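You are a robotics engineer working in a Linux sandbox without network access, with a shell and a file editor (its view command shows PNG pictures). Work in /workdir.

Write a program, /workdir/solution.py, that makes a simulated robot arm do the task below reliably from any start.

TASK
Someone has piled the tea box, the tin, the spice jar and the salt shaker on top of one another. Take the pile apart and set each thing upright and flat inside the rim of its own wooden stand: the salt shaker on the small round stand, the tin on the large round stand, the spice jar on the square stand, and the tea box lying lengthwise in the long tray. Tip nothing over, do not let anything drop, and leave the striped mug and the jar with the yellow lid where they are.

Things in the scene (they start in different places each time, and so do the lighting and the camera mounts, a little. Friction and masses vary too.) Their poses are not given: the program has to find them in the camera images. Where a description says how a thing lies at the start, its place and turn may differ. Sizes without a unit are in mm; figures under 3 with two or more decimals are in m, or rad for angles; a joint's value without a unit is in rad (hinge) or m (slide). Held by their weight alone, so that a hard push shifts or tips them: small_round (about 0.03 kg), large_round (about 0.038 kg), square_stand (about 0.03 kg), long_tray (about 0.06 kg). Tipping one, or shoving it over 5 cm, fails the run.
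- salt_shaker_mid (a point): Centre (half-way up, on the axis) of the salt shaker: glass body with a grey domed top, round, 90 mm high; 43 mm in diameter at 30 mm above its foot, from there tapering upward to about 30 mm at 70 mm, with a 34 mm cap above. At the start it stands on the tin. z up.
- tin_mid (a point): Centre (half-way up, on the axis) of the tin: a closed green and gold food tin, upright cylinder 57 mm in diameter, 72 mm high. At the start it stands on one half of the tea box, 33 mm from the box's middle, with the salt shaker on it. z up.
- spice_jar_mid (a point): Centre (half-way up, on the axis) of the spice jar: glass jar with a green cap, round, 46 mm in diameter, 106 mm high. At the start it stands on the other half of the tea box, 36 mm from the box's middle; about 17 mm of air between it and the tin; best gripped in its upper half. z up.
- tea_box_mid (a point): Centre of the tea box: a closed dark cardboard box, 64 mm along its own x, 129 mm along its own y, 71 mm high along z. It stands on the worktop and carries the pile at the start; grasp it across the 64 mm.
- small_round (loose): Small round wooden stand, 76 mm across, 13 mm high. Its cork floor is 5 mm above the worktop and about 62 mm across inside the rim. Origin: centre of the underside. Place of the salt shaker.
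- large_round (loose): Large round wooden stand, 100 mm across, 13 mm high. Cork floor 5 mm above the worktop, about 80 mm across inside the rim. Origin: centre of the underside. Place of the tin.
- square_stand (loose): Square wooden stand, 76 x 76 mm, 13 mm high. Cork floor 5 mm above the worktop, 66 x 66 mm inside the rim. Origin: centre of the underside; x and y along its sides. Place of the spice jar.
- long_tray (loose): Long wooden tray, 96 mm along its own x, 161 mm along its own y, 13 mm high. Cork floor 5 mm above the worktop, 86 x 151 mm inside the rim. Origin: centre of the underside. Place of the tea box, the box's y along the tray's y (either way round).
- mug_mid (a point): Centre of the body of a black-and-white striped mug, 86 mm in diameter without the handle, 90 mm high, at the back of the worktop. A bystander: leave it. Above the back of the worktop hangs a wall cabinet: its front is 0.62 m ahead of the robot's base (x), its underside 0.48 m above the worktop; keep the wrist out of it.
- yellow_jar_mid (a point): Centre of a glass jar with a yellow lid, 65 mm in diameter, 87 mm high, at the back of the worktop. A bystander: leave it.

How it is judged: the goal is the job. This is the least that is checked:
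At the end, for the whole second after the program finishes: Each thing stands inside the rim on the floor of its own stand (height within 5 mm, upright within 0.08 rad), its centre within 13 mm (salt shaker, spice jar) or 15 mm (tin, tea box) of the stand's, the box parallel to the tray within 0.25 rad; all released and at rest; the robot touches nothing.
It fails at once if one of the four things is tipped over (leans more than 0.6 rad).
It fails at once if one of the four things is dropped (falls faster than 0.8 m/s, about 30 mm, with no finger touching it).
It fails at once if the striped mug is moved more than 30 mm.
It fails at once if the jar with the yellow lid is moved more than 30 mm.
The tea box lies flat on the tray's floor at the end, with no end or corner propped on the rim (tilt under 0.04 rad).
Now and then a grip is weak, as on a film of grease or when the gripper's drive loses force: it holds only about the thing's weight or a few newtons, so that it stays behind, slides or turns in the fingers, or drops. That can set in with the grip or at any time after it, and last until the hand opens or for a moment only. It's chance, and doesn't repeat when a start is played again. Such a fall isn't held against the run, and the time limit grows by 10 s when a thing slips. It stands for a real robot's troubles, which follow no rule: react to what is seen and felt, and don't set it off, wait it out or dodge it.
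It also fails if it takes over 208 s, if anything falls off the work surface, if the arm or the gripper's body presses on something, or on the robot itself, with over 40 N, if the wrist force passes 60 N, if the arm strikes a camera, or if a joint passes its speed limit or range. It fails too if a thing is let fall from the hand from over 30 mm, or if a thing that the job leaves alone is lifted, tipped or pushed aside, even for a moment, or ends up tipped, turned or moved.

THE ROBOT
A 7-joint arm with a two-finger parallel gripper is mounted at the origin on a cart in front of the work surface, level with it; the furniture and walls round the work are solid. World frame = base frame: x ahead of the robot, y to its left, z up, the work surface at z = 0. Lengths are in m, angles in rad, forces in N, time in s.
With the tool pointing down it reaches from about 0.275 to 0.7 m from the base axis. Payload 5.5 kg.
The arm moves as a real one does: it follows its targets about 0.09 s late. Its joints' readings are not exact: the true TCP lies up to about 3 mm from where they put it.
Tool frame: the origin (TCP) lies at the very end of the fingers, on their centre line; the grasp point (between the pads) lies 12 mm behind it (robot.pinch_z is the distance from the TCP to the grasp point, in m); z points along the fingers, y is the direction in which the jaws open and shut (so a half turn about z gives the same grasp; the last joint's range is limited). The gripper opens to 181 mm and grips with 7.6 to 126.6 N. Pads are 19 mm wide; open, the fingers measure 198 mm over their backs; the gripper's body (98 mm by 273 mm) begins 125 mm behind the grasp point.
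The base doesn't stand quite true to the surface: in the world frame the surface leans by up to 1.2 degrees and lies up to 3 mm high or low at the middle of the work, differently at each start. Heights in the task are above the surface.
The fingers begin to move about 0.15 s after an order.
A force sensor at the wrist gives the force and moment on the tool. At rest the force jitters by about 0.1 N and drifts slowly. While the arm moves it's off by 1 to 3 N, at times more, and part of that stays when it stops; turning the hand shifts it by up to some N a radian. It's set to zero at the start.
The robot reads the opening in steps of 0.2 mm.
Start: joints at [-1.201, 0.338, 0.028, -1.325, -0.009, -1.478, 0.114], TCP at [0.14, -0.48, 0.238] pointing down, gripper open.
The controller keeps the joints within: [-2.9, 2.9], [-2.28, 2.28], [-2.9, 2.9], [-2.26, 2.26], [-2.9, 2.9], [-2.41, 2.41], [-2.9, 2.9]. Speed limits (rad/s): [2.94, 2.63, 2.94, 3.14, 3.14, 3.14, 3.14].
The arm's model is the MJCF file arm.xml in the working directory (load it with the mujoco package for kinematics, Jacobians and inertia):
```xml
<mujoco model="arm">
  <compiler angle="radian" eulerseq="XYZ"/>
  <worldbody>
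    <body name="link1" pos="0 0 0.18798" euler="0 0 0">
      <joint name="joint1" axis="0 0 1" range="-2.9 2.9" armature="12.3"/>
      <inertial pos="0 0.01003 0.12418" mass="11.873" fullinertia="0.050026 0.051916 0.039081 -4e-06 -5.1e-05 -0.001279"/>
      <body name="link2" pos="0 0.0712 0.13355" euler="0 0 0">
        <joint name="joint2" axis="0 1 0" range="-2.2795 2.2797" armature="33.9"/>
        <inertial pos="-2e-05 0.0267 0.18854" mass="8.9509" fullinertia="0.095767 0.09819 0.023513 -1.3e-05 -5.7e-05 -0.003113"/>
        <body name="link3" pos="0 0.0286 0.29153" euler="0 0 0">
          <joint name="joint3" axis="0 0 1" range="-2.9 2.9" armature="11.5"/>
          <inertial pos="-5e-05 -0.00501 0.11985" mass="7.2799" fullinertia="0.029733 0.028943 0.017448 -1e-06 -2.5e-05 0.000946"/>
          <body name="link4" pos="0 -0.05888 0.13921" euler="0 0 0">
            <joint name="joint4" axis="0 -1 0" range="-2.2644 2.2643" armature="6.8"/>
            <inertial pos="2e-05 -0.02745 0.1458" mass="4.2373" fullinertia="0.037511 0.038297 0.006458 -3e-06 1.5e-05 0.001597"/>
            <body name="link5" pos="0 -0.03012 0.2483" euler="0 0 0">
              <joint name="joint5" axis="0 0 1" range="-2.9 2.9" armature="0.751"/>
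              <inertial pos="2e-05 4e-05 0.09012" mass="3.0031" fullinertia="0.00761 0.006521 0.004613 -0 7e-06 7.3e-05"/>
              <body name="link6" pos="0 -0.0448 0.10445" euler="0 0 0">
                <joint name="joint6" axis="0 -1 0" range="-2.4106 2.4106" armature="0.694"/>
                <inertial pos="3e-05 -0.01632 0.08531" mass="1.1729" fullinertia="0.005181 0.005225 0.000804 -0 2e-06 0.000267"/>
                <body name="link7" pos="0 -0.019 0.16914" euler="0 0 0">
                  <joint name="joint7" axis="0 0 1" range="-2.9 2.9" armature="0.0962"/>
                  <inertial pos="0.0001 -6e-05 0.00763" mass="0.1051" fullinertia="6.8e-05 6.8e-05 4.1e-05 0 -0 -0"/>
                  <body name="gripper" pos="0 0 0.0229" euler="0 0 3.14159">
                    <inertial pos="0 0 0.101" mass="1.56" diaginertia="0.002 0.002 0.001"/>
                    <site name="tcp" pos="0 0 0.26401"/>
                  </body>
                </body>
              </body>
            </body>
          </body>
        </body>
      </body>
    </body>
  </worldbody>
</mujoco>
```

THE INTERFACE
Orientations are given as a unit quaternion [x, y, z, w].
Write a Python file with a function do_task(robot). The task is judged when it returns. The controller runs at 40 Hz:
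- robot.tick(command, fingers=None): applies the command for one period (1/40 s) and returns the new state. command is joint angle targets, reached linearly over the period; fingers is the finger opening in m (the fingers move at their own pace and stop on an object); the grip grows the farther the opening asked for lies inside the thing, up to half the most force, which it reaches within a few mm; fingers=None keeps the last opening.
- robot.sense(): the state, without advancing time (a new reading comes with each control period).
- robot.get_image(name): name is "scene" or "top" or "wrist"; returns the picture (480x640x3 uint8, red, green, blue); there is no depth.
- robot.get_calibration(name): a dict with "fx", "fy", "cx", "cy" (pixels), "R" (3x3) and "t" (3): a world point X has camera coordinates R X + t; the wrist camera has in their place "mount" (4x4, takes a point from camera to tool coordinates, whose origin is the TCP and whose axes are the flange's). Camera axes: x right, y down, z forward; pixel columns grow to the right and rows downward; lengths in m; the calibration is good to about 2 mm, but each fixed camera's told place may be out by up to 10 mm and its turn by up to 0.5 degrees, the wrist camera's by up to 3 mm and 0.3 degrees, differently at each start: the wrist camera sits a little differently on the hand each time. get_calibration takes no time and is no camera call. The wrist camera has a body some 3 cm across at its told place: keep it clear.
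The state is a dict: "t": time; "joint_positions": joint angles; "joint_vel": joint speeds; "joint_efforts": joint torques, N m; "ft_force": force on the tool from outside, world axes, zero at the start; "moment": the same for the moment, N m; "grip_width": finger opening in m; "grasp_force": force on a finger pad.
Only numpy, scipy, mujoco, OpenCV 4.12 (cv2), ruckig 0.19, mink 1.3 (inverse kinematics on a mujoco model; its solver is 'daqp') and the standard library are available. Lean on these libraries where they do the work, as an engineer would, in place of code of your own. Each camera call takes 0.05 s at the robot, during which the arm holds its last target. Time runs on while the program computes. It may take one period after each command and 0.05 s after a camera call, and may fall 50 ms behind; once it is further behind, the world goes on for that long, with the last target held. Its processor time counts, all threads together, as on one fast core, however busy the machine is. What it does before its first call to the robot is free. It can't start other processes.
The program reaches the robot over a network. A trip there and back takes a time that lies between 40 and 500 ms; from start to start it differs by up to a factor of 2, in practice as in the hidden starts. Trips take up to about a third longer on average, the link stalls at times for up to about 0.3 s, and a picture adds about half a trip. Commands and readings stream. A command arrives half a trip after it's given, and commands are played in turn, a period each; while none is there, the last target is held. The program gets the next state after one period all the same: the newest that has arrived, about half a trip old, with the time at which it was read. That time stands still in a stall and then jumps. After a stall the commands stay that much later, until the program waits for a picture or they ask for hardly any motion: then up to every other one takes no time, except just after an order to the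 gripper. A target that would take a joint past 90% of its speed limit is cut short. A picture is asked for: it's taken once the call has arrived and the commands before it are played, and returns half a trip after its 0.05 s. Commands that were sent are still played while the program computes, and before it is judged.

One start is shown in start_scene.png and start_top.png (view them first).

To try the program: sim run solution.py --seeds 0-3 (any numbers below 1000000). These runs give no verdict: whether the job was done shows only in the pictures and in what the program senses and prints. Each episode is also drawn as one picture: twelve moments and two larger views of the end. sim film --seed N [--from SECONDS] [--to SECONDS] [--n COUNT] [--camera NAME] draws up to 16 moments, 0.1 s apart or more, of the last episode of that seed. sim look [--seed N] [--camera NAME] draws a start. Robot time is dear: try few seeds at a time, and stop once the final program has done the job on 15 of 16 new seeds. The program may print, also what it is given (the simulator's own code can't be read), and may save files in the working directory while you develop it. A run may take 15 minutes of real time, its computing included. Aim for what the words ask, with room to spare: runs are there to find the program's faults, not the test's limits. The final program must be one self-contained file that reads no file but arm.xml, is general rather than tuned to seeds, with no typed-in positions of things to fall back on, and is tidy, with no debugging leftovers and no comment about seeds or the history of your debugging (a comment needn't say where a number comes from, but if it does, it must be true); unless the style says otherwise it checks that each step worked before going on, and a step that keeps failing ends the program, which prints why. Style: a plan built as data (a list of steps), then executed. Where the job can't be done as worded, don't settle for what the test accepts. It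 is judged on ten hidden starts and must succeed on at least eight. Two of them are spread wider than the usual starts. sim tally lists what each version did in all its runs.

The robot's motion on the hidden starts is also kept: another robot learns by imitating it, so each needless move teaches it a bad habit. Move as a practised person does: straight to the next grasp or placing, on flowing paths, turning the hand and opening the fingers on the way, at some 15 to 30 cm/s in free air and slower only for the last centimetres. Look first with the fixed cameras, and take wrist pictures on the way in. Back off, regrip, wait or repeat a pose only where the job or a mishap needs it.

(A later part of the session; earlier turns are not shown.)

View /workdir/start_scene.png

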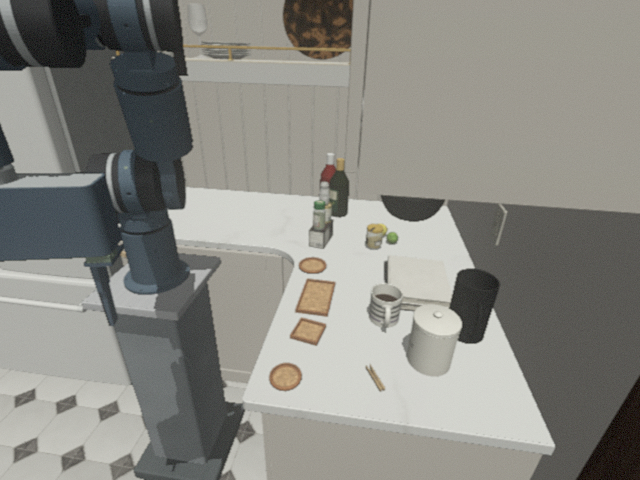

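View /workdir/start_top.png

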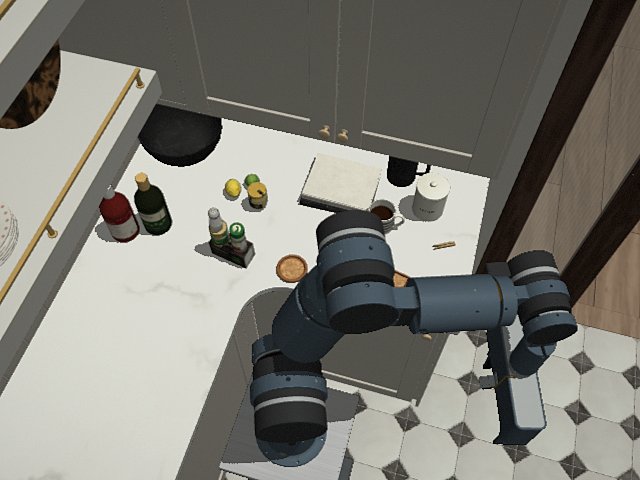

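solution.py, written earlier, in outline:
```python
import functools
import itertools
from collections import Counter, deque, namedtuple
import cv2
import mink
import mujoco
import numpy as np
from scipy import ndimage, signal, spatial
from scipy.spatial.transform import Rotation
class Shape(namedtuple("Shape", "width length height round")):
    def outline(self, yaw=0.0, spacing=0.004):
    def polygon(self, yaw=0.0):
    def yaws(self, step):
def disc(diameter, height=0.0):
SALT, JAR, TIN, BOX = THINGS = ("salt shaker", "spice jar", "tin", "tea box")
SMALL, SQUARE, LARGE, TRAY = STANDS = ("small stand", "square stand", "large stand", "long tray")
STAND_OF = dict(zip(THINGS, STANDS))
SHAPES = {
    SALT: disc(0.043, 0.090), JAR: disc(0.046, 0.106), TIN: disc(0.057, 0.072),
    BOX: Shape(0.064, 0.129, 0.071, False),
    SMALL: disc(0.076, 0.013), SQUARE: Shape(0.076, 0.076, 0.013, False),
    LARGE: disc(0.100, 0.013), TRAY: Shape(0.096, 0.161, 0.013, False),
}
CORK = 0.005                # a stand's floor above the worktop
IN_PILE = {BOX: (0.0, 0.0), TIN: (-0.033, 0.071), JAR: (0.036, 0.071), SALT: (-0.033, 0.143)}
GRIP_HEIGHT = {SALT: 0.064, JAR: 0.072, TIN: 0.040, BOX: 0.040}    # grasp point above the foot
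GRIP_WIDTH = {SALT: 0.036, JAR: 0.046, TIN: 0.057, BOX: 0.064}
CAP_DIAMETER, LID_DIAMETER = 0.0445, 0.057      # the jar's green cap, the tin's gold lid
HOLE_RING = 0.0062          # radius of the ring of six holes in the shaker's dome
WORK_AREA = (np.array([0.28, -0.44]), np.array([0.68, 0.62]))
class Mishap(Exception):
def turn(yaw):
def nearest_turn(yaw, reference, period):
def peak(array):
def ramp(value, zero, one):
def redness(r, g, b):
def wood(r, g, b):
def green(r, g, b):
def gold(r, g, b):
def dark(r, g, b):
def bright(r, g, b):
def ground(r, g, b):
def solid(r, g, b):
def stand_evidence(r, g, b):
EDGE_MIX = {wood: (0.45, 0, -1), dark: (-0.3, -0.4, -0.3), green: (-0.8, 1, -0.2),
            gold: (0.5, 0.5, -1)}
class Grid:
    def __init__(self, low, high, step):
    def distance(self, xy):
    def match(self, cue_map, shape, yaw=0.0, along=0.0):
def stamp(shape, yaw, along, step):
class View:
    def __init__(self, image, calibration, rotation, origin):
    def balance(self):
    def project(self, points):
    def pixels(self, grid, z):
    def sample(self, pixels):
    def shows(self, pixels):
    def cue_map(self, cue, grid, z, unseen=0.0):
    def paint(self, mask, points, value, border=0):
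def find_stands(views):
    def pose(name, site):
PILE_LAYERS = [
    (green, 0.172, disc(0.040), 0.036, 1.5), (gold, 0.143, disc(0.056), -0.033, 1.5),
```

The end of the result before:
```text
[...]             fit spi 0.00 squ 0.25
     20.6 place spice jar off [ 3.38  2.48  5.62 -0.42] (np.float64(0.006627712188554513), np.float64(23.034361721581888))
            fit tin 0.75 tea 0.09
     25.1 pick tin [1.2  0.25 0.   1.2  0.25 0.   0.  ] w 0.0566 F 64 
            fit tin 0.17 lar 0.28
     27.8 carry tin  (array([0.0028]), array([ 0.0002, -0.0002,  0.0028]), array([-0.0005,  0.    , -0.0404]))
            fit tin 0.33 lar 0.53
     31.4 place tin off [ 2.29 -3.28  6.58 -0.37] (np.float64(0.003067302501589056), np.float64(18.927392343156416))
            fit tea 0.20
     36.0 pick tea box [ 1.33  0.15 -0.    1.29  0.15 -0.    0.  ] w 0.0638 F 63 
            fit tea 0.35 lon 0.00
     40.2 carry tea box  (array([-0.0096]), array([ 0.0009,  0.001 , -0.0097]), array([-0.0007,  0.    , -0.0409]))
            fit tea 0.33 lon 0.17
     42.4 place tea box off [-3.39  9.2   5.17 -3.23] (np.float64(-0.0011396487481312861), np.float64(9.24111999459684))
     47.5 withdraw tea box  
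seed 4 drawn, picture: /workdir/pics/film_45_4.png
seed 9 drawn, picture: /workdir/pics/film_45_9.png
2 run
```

```bash
cd /workdir; cat > dev/ov.py <<'E'
import sys,pickle; sys.path.insert(0,'.'); sys.path.insert(0,'dev')
from solution import *
np.set_printoptions(precision=4,suppress=True,linewidth=200)
K=Kinematics()
def mk(pic,state):
    W=World(); W.mean,W.cov,W.held,W.held_axis=state[0].copy(),state[1].copy(),*state[2:]
    c,im,cal,st=pic[:4]; sh=W['shake']; v=WristView(im,cal,K.tool(st['joint_positions']),st['grip_width'],W); W.mean[W.index['shake']]=sh; v.aim(); return v
def overlay(v,names,label='',S=1.5):
    o=np.clip(v.image[...,::-1]*190,0,255).astype('u1'); o[v.robot>0]=o[v.robot>0]*.8+[30,0,30]; o=cv2.resize(o,None,fx=S,fy=S,interpolation=cv2.INTER_CUBIC)
    for n in names:
        P=v.outline_points(n)[0] if n!=SALT else v.world.top(SALT)+HOLE_RING*np.c_[disc(2).outline()[0],np.zeros(60)][::5]
        for u in v.project(P): cv2.circle(o,tuple(np.int32(((u+.5)*S-.5).round())),1,(0,0,255),-1)
    o=o[int(60*S):int(410*S),int(110*S):int(510*S)].copy(); cv2.putText(o,label,(5,15),0,.5,(255,0,0)); return o
def sheet(outs,cols=4):
    while len(outs)%cols: outs.append(outs[0]*0)
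    cv2.imwrite('dev/o.png',np.vstack([np.hstack(outs[i:i+cols]) for i in range(0,len(outs),cols)]))
if __name__=='__main__':
    outs=[]
    for s in sys.argv[1].split(','):
        pics,log,fits=pickle.load(open(f'data/run_s{s}.pkl','rb'))
        outs+=[overlay(mk(pics[i],after),names,s+' '+pics[i][4],1.2) for i,names,b,after,ag in fits if len(sys.argv)<3 or sys.argv[2] in pics[i][4]]
    sheet(outs)
E
python dev/ov.py 9
cat > dev/lg.py <<'E'
import sys,pickle; sys.path.insert(0,'.')
from solution import *
K=Kinematics();K.pinch=.0115
pics,log,fits=pickle.load(open(f'data/run_s{sys.argv[1]}.pkl','rb'))
L=[l for l in log if l[0].startswith(sys.argv[2])][slice(*eval(sys.argv[3]))]
for s,q,f,st in L: print('%.2f cmd %.1f meas %.1f F %5.1f %5.1f %5.1f M %5.2f %5.2f w %.1f gf %.1f'%(st['t'],K.pose(q)[2]*1e3,K.pose(st['joint_positions'])[2]*1e3,*st['ft_force'],*st['moment'][:2],st['grip_width']*1e3,st['grasp_force']),f and round(f*1e3,1))
E
python dev/lg.py 9 'place spice' '30,None,2'; python dev/lg.py 4 'place tea' '0,None,2';  python dev/lg.py 4 'place tin' '50,None,2'; python dev/lg.py 4 'pick tin' '-14,None'
```

View /workdir/dev/o.png

```text
21.32 cmd 76.6 meas 102.5 F  -0.7  -0.8  -3.1 M -0.46  0.21 w 45.6 gf 63.2 None
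21.40 cmd 76.5 meas 89.5 F  -1.2  -0.4  -2.2 M -0.52  0.23 w 45.6 gf 63.2 None
21.45 cmd 76.5 meas 83.5 F  -1.8  -0.4  -2.5 M -0.53  0.21 w 45.6 gf 63.2 None
21.48 cmd 76.5 meas 80.5 F  -1.0  -0.2  -2.8 M -0.52  0.22 w 45.6 gf 63.2 None
21.53 cmd 76.5 meas 77.6 F  -1.1  -0.2  -3.0 M -0.53  0.20 w 45.6 gf 63.2 None
21.60 cmd 76.5 meas 76.0 F  -0.5   0.1  -2.5 M -0.52  0.19 w 45.6 gf 63.2 None
21.62 cmd 76.5 meas 75.9 F  -0.9   0.5  -2.0 M -0.46  0.21 w 45.6 gf 63.2 None
21.68 cmd 76.5 meas 75.9 F  -0.5   0.1  -1.3 M -0.47  0.20 w 45.6 gf 63.2 None
21.74 cmd 76.5 meas 75.9 F  -0.5  -0.1  -1.5 M -0.49  0.17 w 45.6 gf 63.2 None
21.80 cmd 76.5 meas 75.9 F  -0.4   0.2  -1.3 M -0.48  0.19 w 45.6 gf 63.2 None
21.85 cmd 76.5 meas 75.9 F  -0.5   0.2  -1.4 M -0.48  0.20 w 45.6 gf 63.2 None
21.89 cmd 76.5 meas 75.9 F  -0.3   0.2  -1.3 M -0.47  0.18 w 45.6 gf 63.2 None
21.93 cmd 76.3 meas 75.9 F  -0.5   0.2  -1.6 M -0.48  0.17 w 45.6 gf 63.2 None
22.00 cmd 76.0 meas 75.9 F  -0.5   0.2  -1.4 M -0.48  0.19 w 45.6 gf 63.2 None
22.03 cmd 75.8 meas 75.9 F  -0.4   0.0  -1.4 M -0.46  0.19 w 45.6 gf 63.2 None
22.08 cmd 75.5 meas 75.9 F  -0.6   0.1  -1.6 M -0.48  0.19 w 45.6 gf 63.2 None
22.11 cmd 75.3 meas 75.9 F   0.0   0.4  -1.3 M -0.45  0.14 w 45.6 gf 63.2 None
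22.16 cmd 75.0 meas 75.7 F  -0.5   0.2  -1.4 M -0.46  0.20 w 45.6 gf 63.2 None
22.23 cmd 74.8 meas 75.3 F  -0.7   0.2  -1.7 M -0.50  0.22 w 45.6 gf 63.2 None
22.29 cmd 74.5 meas 75.3 F  -0.8   0.1  -1.6 M -0.48  0.21 w 45.6 gf 63.2 None
22.34 cmd 74.3 meas 75.2 F  -0.8   0.2  -1.6 M -0.47  0.20 w 45.6 gf 63.2 None
22.39 cmd 74.0 meas 75.2 F  -0.6   0.3  -1.5 M -0.48  0.18 w 45.6 gf 63.2 None
22.44 cmd 73.8 meas 75.2 F  -0.3   0.3  -1.4 M -0.46  0.18 w 45.6 gf 63.2 None
22.47 cmd 73.5 meas 75.1 F  -0.5   0.2  -1.5 M -0.48  0.20 w 45.6 gf 63.2 None
22.54 cmd 73.3 meas 75.0 F  -0.4   0.2  -1.4 M -0.50  0.20 w 45.6 gf 63.2 None
22.58 cmd 73.0 meas 75.0 F  -0.2  -0.0  -1.5 M -0.48  0.19 w 45.6 gf 63.2 None
22.62 cmd 72.8 meas 74.9 F  -0.6   0.1  -1.5 M -0.49  0.20 w 45.6 gf 63.2 None
22.69 cmd 72.5 meas 74.8 F  -0.4   0.0  -1.7 M -0.48  0.19 w 45.6 gf 63.2 None
22.73 cmd 72.3 meas 74.8 F  -0.5  -0.0  -1.8 M -0.47  0.20 w 45.6 gf 63.2 None
22.77 cmd 72.0 meas 74.7 F  -0.4   0.1  -1.5 M -0.48  0.19 w 45.6 gf 63.2 None
22.82 cmd 71.8 meas 74.7 F  -0.6   0.1  -1.3 M -0.46  0.20 w 45.6 gf 63.2 None
22.87 cmd 71.5 meas 74.6 F  -0.4  -0.0  -1.3 M -0.47  0.17 w 45.6 gf 63.2 None
22.92 cmd 71.3 meas 74.3 F  -0.7   0.4  -1.7 M -0.46  0.20 w 45.6 gf 63.2 None
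23.00 cmd 71.2 meas 74.0 F  -3.7  -2.2  24.7 M  0.41  0.13 w 45.6 gf 63.2 None
23.03 cmd 71.2 meas 74.0 F  -3.4  -1.5  22.2 M  0.59  0.06 w 45.6 gf 63.2 None
23.10 cmd 71.2 meas 74.0 F  -3.6  -1.4  22.2 M  0.62  0.16 w 45.6 gf 63.2 None
23.14 cmd 71.2 meas 74.0 F  -4.1  -1.7  24.3 M  0.74  0.18 w 45.6 gf 63.2 None
23.18 cmd 71.2 meas 73.9 F  -4.5  -1.6  26.3 M  0.86  0.19 w 45.6 gf 63.2 None
23.25 cmd 71.2 meas 73.9 F  -4.5  -1.5  28.1 M  0.96  0.20 w 45.6 gf 63.2 None
23.29 cmd 71.2 meas 73.9 F  -4.4  -1.5  28.0 M  0.94  0.23 w 45.6 gf 63.2 None
23.34 cmd 71.2 meas 73.9 F  -4.4  -1.5  27.9 M  0.94  0.21 w 45.6 gf 63.2 None
23.40 cmd 71.2 meas 73.9 F  -4.5  -1.4  28.0 M  0.93  0.22 w 45.6 gf 63.2 None
23.43 cmd 71.2 meas 73.9 F  -4.4  -1.4  27.9 M  0.95  0.22 w 45.6 gf 63.2 None
23.48 cmd 71.2 meas 73.9 F  -4.5  -1.5  28.0 M  0.94  0.22 w 45.6 gf 63.2 41.6
23.54 cmd 71.2 meas 73.9 F  -4.5  -1.4  27.9 M  0.94  0.23 w 45.6 gf 63.2 41.9
23.59 cmd 71.2 meas 73.9 F  -4.5  -1.4  28.0 M  0.94  0.20 w 45.6 gf 63.2 42.2
23.62 cmd 71.2 meas 73.9 F  -4.5  -1.6  27.9 M  0.93  0.21 w 45.6 gf 63.2 42.5
23.66 cmd 71.2 meas 73.9 F  -4.6  -1.5  27.9 M  0.93  0.22 w 45.6 gf 63.2 42.8
23.74 cmd 71.2 meas 73.9 F  -4.5  -1.6  27.9 M  0.93  0.22 w 45.6 gf 63.2 43.1
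23.78 cmd 71.2 meas 73.9 F  -4.5  -1.5  27.8 M  0.92  0.21 w 45.6 gf 63.2 43.4
23.83 cmd 71.2 meas 73.9 F  -4.4  -1.4  28.0 M  0.94  0.22 w 45.6 gf 63.2 43.7
23.89 cmd 71.2 meas 73.9 F  -4.5  -1.5  27.9 M  0.94  0.23 w 45.6 gf 63.2 44.0
23.94 cmd 71.2 meas 73.9 F  -4.5  -1.5  27.9 M  0.94  0.22 w 45.6 gf 63.2 44.3
23.98 cmd 71.2 meas 73.9 F  -4.4  -1.6  27.9 M  0.92  0.23 w 45.6 gf 63.2 44.6
24.03 cmd 71.2 meas 73.5 F  -0.4  -0.2  -0.1 M -0.48  0.11 w 46.0 gf 26.5 44.9
24.07 cmd 71.2 meas 73.0 F  -0.9  -0.4  -0.6 M -0.46  0.09 w 46.3 gf 8.2 45.2
24.12 cmd 71.2 meas 72.3 F  -0.9   0.0  -0.1 M -0.39  0.06 w 46.4 gf 3.6 45.5
24.18 cmd 71.2 meas 72.0 F  -0.3  -1.6  16.9 M  0.21 -0.67 w 45.6 gf 63.2 45.8
24.24 cmd 71.2 meas 72.0 F  -0.4  -1.4  18.0 M  0.26 -0.66 w 45.6 gf 63.2 46.1
24.28 cmd 71.2 meas 72.0 F  -0.6  -1.3  17.9 M  0.29 -0.59 w 45.6 gf 57.3 46.4
24.34 cmd 71.2 meas 72.0 F  -0.9  -1.3  17.4 M  0.31 -0.49 w 45.8 gf 47.0 46.7
24.39 cmd 71.2 meas 72.0 F  -1.1  -1.1  17.0 M  0.34 -0.38 w 46.0 gf 37.9 47.0
24.44 cmd 71.2 meas 72.0 F  -1.3  -0.9  16.4 M  0.34 -0.29 w 46.0 gf 29.1 47.3
24.49 cmd 71.2 meas 72.0 F  -1.5  -0.8  15.8 M  0.36 -0.19 w 46.1 gf 20.7 68.0
24.54 cmd 71.2 meas 72.0 F  -1.8  -0.6  14.6 M  0.33 -0.07 w 46.1 gf 12.9 None
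24.59 cmd 71.2 meas 72.0 F  -2.1  -0.1  11.1 M  0.24  0.18 w 46.3 gf 6.5 None
24.65 cmd 71.2 meas 71.9 F  -1.5   0.0   3.0 M -0.16  0.24 w 46.4 gf 1.8 None
24.69 cmd 71.2 meas 71.9 F  -0.8   0.0   0.2 M -0.34  0.21 w 46.7 gf 0.3 None
24.73 cmd 71.2 meas 71.9 F  -0.3   0.3   0.2 M -0.38  0.18 w 46.9 gf 0.1 None
24.78 cmd 71.2 meas 71.7 F  -0.7   0.2   0.0 M -0.35  0.20 w 47.2 gf 0.1 None
24.82 cmd 71.2 meas 71.5 F  -0.6   0.3  -0.3 M -0.38  0.18 w 49.0 gf 0.1 None
41.93 cmd 88.6 meas 90.8 F   0.4  -0.3  -2.5 M -0.69  0.19 w 63.8 gf 63.1 None
41.98 cmd 88.5 meas 90.9 F   0.5   0.3  -2.2 M -0.69  0.19 w 63.8 gf 63.1 None
42.05 cmd 88.1 meas 90.6 F   0.4   0.1  -2.3 M -0.68  0.19 w 63.8 gf 63.1 None
42.10 cmd 86.7 meas 90.1 F   0.6  -0.4  -3.1 M -0.68  0.18 w 63.8 gf 63.1 None
42.15 cmd 84.0 meas 89.6 F   0.4  -0.2  -2.6 M -0.69  0.19 w 63.8 gf 63.1 None
42.17 cmd 79.7 meas 89.4 F   0.5  -0.1  -2.6 M -0.69  0.18 w 63.8 gf 63.1 None
42.23 cmd 74.1 meas 89.0 F   0.4  -0.1  -2.8 M -0.68  0.19 w 63.8 gf 63.1 None
42.27 cmd 67.8 meas 88.8 F   0.5  -0.2  -2.3 M -0.68  0.20 w 63.8 gf 63.1 None
42.35 cmd 61.4 meas 88.7 F   0.5   0.1  -2.4 M -0.68  0.19 w 63.8 gf 63.1 None
42.40 cmd 55.7 meas 88.6 F   0.5   0.1  -2.4 M -0.67  0.19 w 63.8 gf 63.1 None
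42.43 cmd 51.0 meas 88.6 F   0.5   0.1  -2.5 M -0.68  0.17 w 63.8 gf 63.1 None
42.48 cmd 47.4 meas 88.5 F   0.5   0.2  -2.2 M -0.66  0.17 w 63.8 gf 63.1 None
42.53 cmd 44.8 meas 88.0 F   0.7   0.5  -2.1 M -0.64  0.17 w 63.8 gf 63.1 None
42.61 cmd 43.2 meas 86.5 F  -0.6  -2.0  -2.1 M -0.77  0.30 w 63.8 gf 63.1 None
42.66 cmd 42.3 meas 84.1 F   1.8   0.8  -0.4 M -0.45  0.02 w 63.8 gf 63.1 None
42.69 cmd 42.0 meas 80.9 F   2.3   1.0   0.6 M -0.46  0.05 w 63.8 gf 63.1 None
42.74 cmd 41.9 meas 73.9 F   0.9  -0.1  -1.1 M -0.59  0.13 w 63.8 gf 63.1 None
31.82 cmd 47.5 meas 46.8 F   0.1   0.1  -1.7 M  0.39  0.35 w 56.6 gf 63.2 None
31.87 cmd 47.5 meas 46.8 F   0.1  -0.1  -1.8 M  0.39  0.37 w 56.6 gf 63.2 None
31.92 cmd 47.3 meas 46.8 F   0.0  -0.2  -1.8 M  0.39  0.37 w 56.6 gf 63.2 None
31.96 cmd 47.1 meas 46.8 F   0.0  -0.1  -1.7 M  0.38  0.36 w 56.6 gf 63.2 None
32.01 cmd 46.8 meas 46.8 F  -0.1  -0.2  -1.8 M  0.39  0.36 w 56.6 gf 63.2 None
32.10 cmd 46.6 meas 46.8 F   0.1  -0.1  -1.8 M  0.38  0.39 w 56.6 gf 63.2 None
32.15 cmd 46.3 meas 46.8 F   0.0  -0.2  -1.9 M  0.38  0.38 w 56.6 gf 63.2 None
32.20 cmd 46.1 meas 46.8 F   0.0  -0.1  -1.7 M  0.38  0.38 w 56.6 gf 63.2 None
32.25 cmd 45.8 meas 46.8 F   0.1  -0.4  -1.8 M  0.36  0.39 w 56.6 gf 63.2 None
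32.30 cmd 45.6 meas 46.8 F   0.3  -0.2  -1.9 M  0.39  0.38 w 56.6 gf 63.2 None
32.32 cmd 45.3 meas 46.8 F   0.2  -0.1  -1.8 M  0.41  0.39 w 56.6 gf 63.2 None
32.32 cmd 45.1 meas 46.8 F   0.2  -0.1  -1.8 M  0.41  0.39 w 56.6 gf 63.2 None
32.36 cmd 44.8 meas 46.8 F   0.2  -0.3  -1.8 M  0.35  0.38 w 56.6 gf 63.2 None
32.41 cmd 44.6 meas 46.8 F   0.2   0.1  -2.0 M  0.38  0.38 w 56.6 gf 63.2 None
32.52 cmd 44.3 meas 46.5 F  -0.4  -0.4  -2.1 M  0.36  0.38 w 56.6 gf 63.2 None
32.58 cmd 44.1 meas 46.3 F  -0.2  -0.3  -2.0 M  0.37  0.39 w 56.6 gf 63.2 None
32.64 cmd 43.8 meas 46.2 F  -0.2  -0.2  -1.9 M  0.38  0.39 w 56.6 gf 63.2 None
32.69 cmd 43.6 meas 46.2 F  -0.1   0.0  -1.9 M  0.38  0.39 w 56.6 gf 63.2 None
32.72 cmd 43.3 meas 46.2 F   0.2   0.0  -1.8 M  0.38  0.38 w 56.6 gf 63.2 None
32.76 cmd 43.1 meas 46.1 F   0.1   0.2  -1.6 M  0.39  0.38 w 56.6 gf 63.2 None
32.81 cmd 42.8 meas 46.1 F  -0.0  -0.1  -1.7 M  0.38  0.39 w 56.6 gf 63.2 None
32.85 cmd 42.6 meas 46.0 F  -0.2  -0.1  -1.8 M  0.38  0.39 w 56.6 gf 63.2 None
32.88 cmd 42.3 meas 46.0 F  -0.2  -0.2  -1.8 M  0.37  0.39 w 56.6 gf 63.2 None
32.92 cmd 42.1 meas 45.9 F  -0.2  -0.3  -2.0 M  0.38  0.38 w 56.6 gf 63.2 None
32.98 cmd 41.8 meas 45.7 F  -0.3  -0.2  -1.5 M  0.37  0.35 w 56.6 gf 63.2 None
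33.08 cmd 41.6 meas 44.8 F  -0.3  -0.2  -1.7 M  0.39  0.39 w 56.6 gf 63.2 None
33.13 cmd 41.3 meas 44.1 F   0.3   0.1  -2.2 M  0.40  0.38 w 56.6 gf 63.2 None
33.18 cmd 41.1 meas 43.6 F  -4.2   3.3  16.3 M  0.11  0.96 w 56.6 gf 63.2 None
33.23 cmd 41.1 meas 43.6 F  -5.2   3.2  24.9 M -0.29  0.86 w 56.6 gf 63.3 None
33.25 cmd 41.1 meas 43.6 F  -4.4   2.3  23.0 M -0.36  0.79 w 56.6 gf 63.3 None
33.30 cmd 41.1 meas 43.6 F  -6.3   2.1  24.4 M -0.59  1.22 w 56.6 gf 63.3 None
33.35 cmd 41.1 meas 43.6 F  -5.8   0.4  24.6 M -1.12  1.15 w 56.6 gf 63.3 None
33.44 cmd 41.1 meas 43.5 F  -8.7   1.0  35.7 M -1.52  1.45 w 56.6 gf 63.3 None
33.49 cmd 41.1 meas 43.5 F -10.2   1.1  39.6 M -1.79  1.60 w 56.6 gf 63.3 None
33.53 cmd 41.1 meas 43.5 F -11.1   1.0  43.2 M -2.05  1.72 w 56.6 gf 63.3 None
33.58 cmd 41.1 meas 43.5 F -11.8   1.1  46.1 M -2.12  1.81 w 56.6 gf 63.3 None
33.63 cmd 41.1 meas 43.5 F -11.6   0.7  45.4 M -2.18  1.81 w 56.6 gf 63.3 None
33.67 cmd 41.1 meas 43.5 F -11.6   0.8  45.4 M -2.17  1.84 w 56.6 gf 63.3 None
33.73 cmd 41.1 meas 43.5 F -11.6   0.8  45.3 M -2.17  1.83 w 56.6 gf 63.3 52.8
33.77 cmd 41.1 meas 43.5 F -11.6   0.7  45.3 M -2.17  1.85 w 56.6 gf 63.3 53.1
33.81 cmd 41.1 meas 43.5 F -11.6   0.8  45.4 M -2.18  1.83 w 56.6 gf 63.3 53.4
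33.84 cmd 41.1 meas 43.5 F -11.6   0.7  45.4 M -2.18  1.83 w 56.6 gf 63.3 53.7
33.84 cmd 41.1 meas 43.5 F -11.6   0.7  45.4 M -2.18  1.83 w 56.6 gf 63.3 54.0
33.84 cmd 41.1 meas 43.5 F -11.6   0.7  45.4 M -2.18  1.83 w 56.6 gf 63.3 54.3
33.84 cmd 41.1 meas 43.5 F -11.6   0.7  45.4 M -2.18  1.83 w 56.6 gf 63.3 54.6
34.02 cmd 41.1 meas 43.5 F -11.6   0.7  45.4 M -2.17  1.84 w 56.6 gf 63.3 54.9
34.11 cmd 41.1 meas 43.5 F -11.6   0.7  45.2 M -2.18  1.83 w 56.6 gf 63.3 55.2
34.16 cmd 41.1 meas 43.5 F -11.6   0.7  45.4 M -2.18  1.85 w 56.6 gf 63.3 55.5
34.24 cmd 41.1 meas 43.5 F -11.5   0.7  45.4 M -2.17  1.84 w 56.6 gf 63.3 55.8
34.29 cmd 41.1 meas 43.5 F -11.7   0.8  45.5 M -2.17  1.83 w 56.6 gf 63.3 56.1
34.35 cmd 41.1 meas 43.5 F -11.7   0.7  45.4 M -2.18  1.82 w 56.6 gf 63.3 56.4
34.40 cmd 41.1 meas 43.5 F -11.6   0.7  45.4 M -2.18  1.85 w 56.6 gf 63.3 56.7
34.45 cmd 41.1 meas 43.5 F -11.6   0.6  45.3 M -2.17  1.84 w 56.6 gf 63.3 57.0
34.47 cmd 41.1 meas 43.5 F -11.6   0.7  45.3 M -2.16  1.84 w 56.6 gf 63.3 57.3
34.52 cmd 41.1 meas 43.5 F -11.7   0.7  45.4 M -2.18  1.82 w 56.6 gf 63.3 57.6
34.57 cmd 41.1 meas 43.5 F -11.7   0.7  45.4 M -2.17  1.85 w 56.6 gf 63.3 57.9
34.62 cmd 41.1 meas 43.5 F -11.6   0.8  45.5 M -2.18  1.83 w 56.6 gf 63.3 58.2
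34.67 cmd 41.1 meas 43.5 F -11.6   0.7  45.5 M -2.18  1.85 w 56.6 gf 63.3 58.5
34.73 cmd 41.1 meas 43.5 F -11.6   0.7  45.5 M -2.18  1.84 w 56.6 gf 63.3 None
34.77 cmd 41.1 meas 43.5 F -11.6   0.8  45.4 M -2.17  1.84 w 56.6 gf 63.3 None
34.83 cmd 41.1 meas 43.5 F -11.2   0.8  44.4 M -2.11  1.71 w 56.6 gf 56.0 None
34.85 cmd 41.1 meas 43.5 F -10.8   0.7  43.7 M -2.06  1.65 w 56.8 gf 51.4 None
34.88 cmd 41.1 meas 43.5 F -10.5   0.6  42.8 M -2.02  1.55 w 56.8 gf 45.9 None
34.93 cmd 41.1 meas 43.5 F  -9.7   0.5  41.0 M -1.92  1.38 w 56.9 gf 36.7 None
35.04 cmd 41.1 meas 43.4 F  -9.3  -1.2  36.3 M -2.13  1.45 w 57.1 gf 17.3 None
27.66 cmd 113.4 meas 168.3 F  -2.6   0.7   1.9 M  0.40  0.37 w 79.0 gf 0.0 None
27.70 cmd 112.2 meas 165.2 F  -0.0   2.5   2.0 M  0.44  0.20 w 79.0 gf 0.0 None
27.73 cmd 111.2 meas 162.4 F   0.8   1.2   2.4 M  0.44  0.15 w 79.0 gf 0.0 None
27.75 cmd 110.5 meas 158.9 F   0.3   0.8   2.7 M  0.42  0.18 w 79.0 gf 0.0 None
27.77 cmd 110.0 meas 154.9 F   0.6   0.4   0.9 M  0.39  0.21 w 79.0 gf 0.0 None
27.80 cmd 109.6 meas 150.6 F   0.1   1.4   1.3 M  0.37  0.24 w 79.0 gf 0.0 None
27.80 cmd 109.4 meas 150.6 F   0.1   1.4   1.3 M  0.37  0.24 w 79.0 gf 0.0 None
27.82 cmd 109.2 meas 147.6 F   0.2  -0.0   1.5 M  0.34  0.29 w 79.0 gf 0.0 None
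27.84 cmd 109.2 meas 143.3 F  -0.1  -1.5   0.5 M  0.25  0.31 w 79.0 gf 0.0 None
27.87 cmd 109.1 meas 139.2 F  -0.3  -1.1   1.1 M  0.32  0.31 w 79.0 gf 0.0 None
27.89 cmd 109.1 meas 135.3 F  -0.1  -0.2   0.7 M  0.28  0.32 w 79.0 gf 0.0 None
27.92 cmd 109.1 meas 131.7 F   0.2  -0.2   0.2 M  0.30  0.31 w 79.0 gf 0.0 45.0
28.53 cmd 109.1 meas 109.7 F  -1.6  -0.9   1.1 M  0.57 -0.03 w 57.2 gf 5.5 None
28.56 cmd 109.1 meas 109.7 F  -0.5   1.4   3.8 M  0.42  0.36 w 56.6 gf 63.2 None
```

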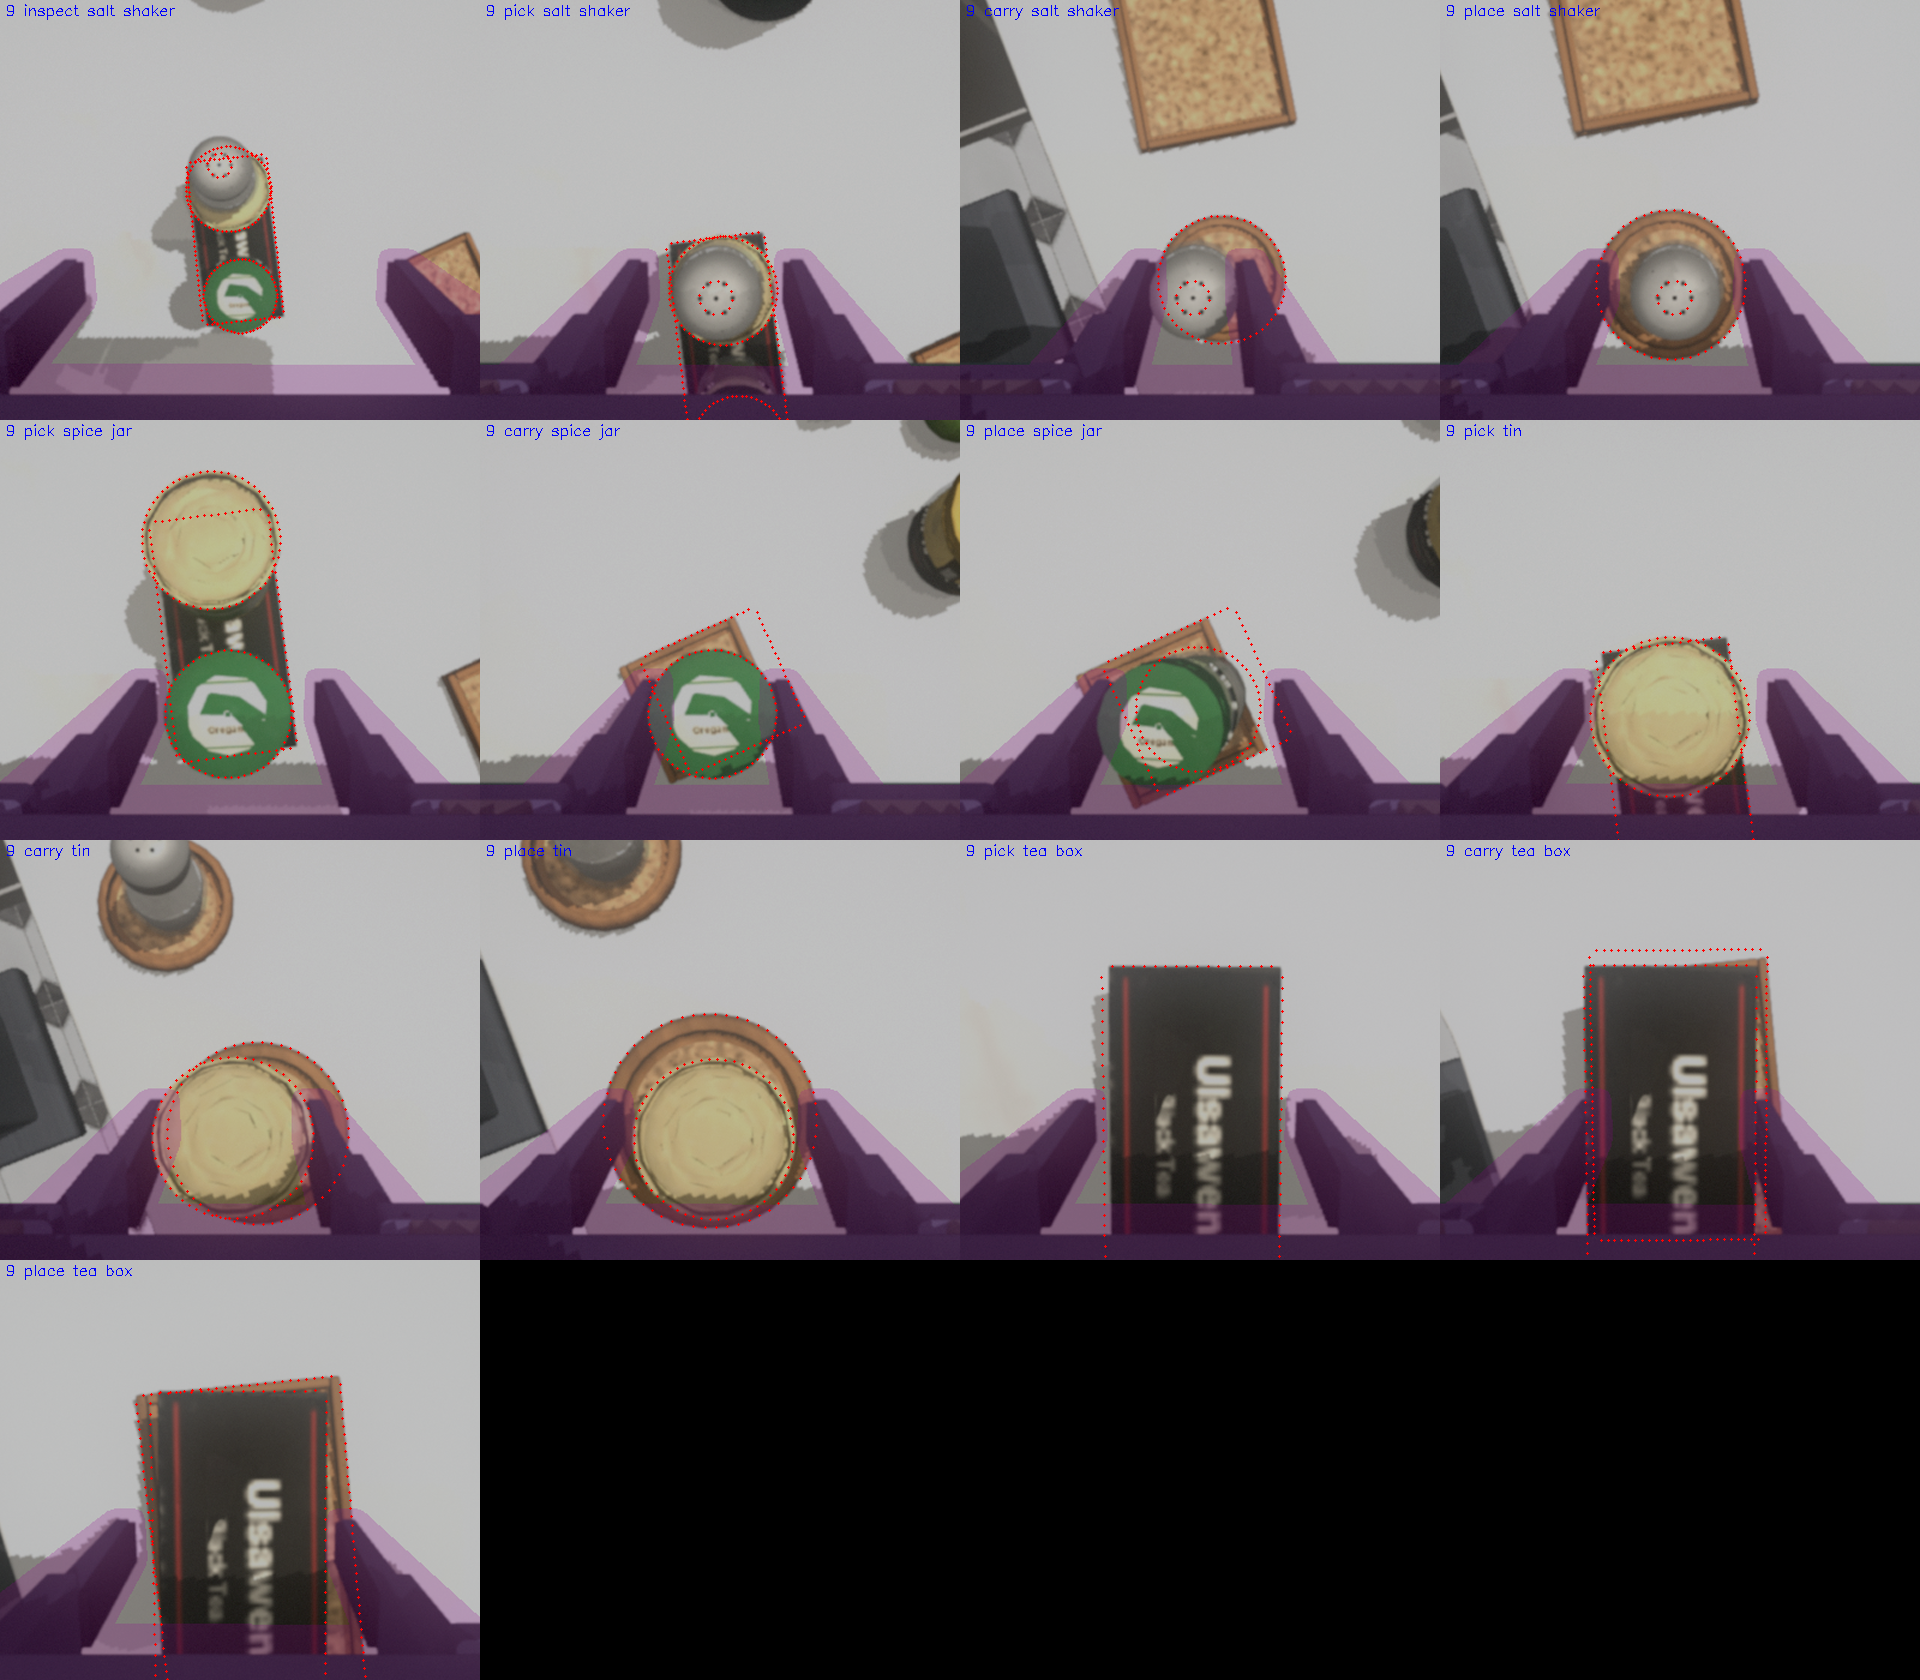

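```bash
cd /workdir; cat > dev/sz.py <<'E'
from ov import *
for s in sys.argv[1].split(','):
    pics,log,fits=pickle.load(open(f'data/run_s{s}.pkl','rb'))
    K.pinch=.0115
    for i,names,b,after,ag in fits:
        v=mk(pics[i],after); out='%s %-18s track %s'%(s,pics[i][4],((K.pose(pics[i][3]['joint_positions'])-K.pose(log[pics[i][5]-1][1]))*1e3).round(1))
        for n in names:
            if n==SALT or ag.get(n,0)<.15: continue
            P,T=v.outline_points(n); N,o,f=find_edges(v,P,T,FACES[n].material,9); f&=v.shows(v.project(P)[None])[0]
            mm=o*np.linalg.norm(P-v.origin,axis=1)/491*1e3
            if n==BOX:
                nn=SHAPES[BOX].outline()[1]; out+=' | box '+' '.join('%.1f(%d)'%(np.median(mm[m]),m.sum()) if (m:=f&(nn@d>.5)).sum()>2 else '-' for d in([1,0],[-1,0],[0,1],[0,-1]))
            else: out+=' | %s %.2f'%(n[:3],np.median(mm[f]))
        print(out)
E
python dev/sz.py 4,9
```

```text
4 inspect salt shaker track [-1.5 -0.8 -0.7 -1.3 -2.3 -0.6] | spi -0.04 | tin 0.24 | box -1.9(8) -0.5(32) -0.4(6) -1.6(3) | squ -0.06
4 pick salt shaker   track [ 0.8 -0.9  0.4 -1.9  0.8  1. ]
4 carry salt shaker  track [-0.6  0.7  0.1  1.1 -1.  -0.5] | sma -0.06
4 place salt shaker  track [ 0.3 -0.1  0.1  0.1  0.8 -0.1] | sma -0.17
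4 pick spice jar     track [ 0.3 -0.2  0.6 -1.2 -0.2  1.1] | spi 0.03 | tin 0.13
4 carry spice jar    track [-1.8  1.3 -2.2  2.3 -3.9 -4. ] | spi 0.00 | squ -0.01
4 place spice jar    track [ 0.  -0.7  0.1  0.4  1.1 -1. ] | spi 0.11 | squ -0.09
4 pick tin           track [0.2 0.5 0.5 0.4 0.3 0.8] | tin 0.17
4 carry tin          track [ 0.5  0.5  1.1 -1.1 -0.5  1.6] | tin -0.00 | lar -0.16
4 place tin          track [0.4 0.1 0.2 1.7 1.2 0.2] | lar -0.24
4 pick tea box       track [-0.  -0.  -0.4 -0.1 -0.1 -0.6] | box -2.6(14) -0.8(15) - 0.0(16)
4 carry tea box      track [ 0.2 -0.5  2.1 -0.   2.3 -2. ] | box -0.0(12) -3.2(12) -0.0(16) -
9 inspect salt shaker track [ 0.4 -1.9 -1.4 -3.2 -2.3  0.1] | spi 0.16 | tin -0.06 | box -1.9(16) -0.6(22) 0.7(4) -
9 pick salt shaker   track [-0.7  1.9  0.9  1.3  2.1  0.9]
9 carry salt shaker  track [-1.9 -0.8 -0.3 -0.9 -1.2  2.4] | sma -0.17
9 place salt shaker  track [-0.1 -0.4 -0.1 -1.2  0.1  0.2] | sma -0.32
9 pick spice jar     track [ 0.3  0.6  1.   0.7  1.2 -1.2] | spi 0.20 | tin 0.17
9 carry spice jar    track [-1.5 -1.4 -3.1 -1.5 -3.6  3.3] | spi 0.02 | squ 0.01
9 place spice jar    track [-0.1  0.5 -0.1  0.4  0.6  0.3] | squ -0.09
9 pick tin           track [ 0.5  0.5  1.   0.4  1.2 -1. ] | tin 0.12
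9 carry tin          track [-1.1  0.8 -0.3  0.5  0.5  2.5] | tin 0.01 | lar 0.06
9 place tin          track [-0.1 -0.5 -0.1 -1.  -0.2 -0.3] | tin 0.53 | lar -0.06
9 pick tea box       track [ 0.3  0.9  0.9  1.4  0.9 -1.6] | box -2.4(16) -0.5(22) - -0.0(16)
9 carry tea box      track [-0.4 -1.9  0.3 -3.3 -0.2 -0.4] | box -0.0(12) -0.0(11) -0.0(15) -
9 place tea box      track [-0.2  0.3 -0.3  0.8 -0.   0.3] | box 0.4(19) 0.4(20) 0.3(14) - | lon 0.10
```

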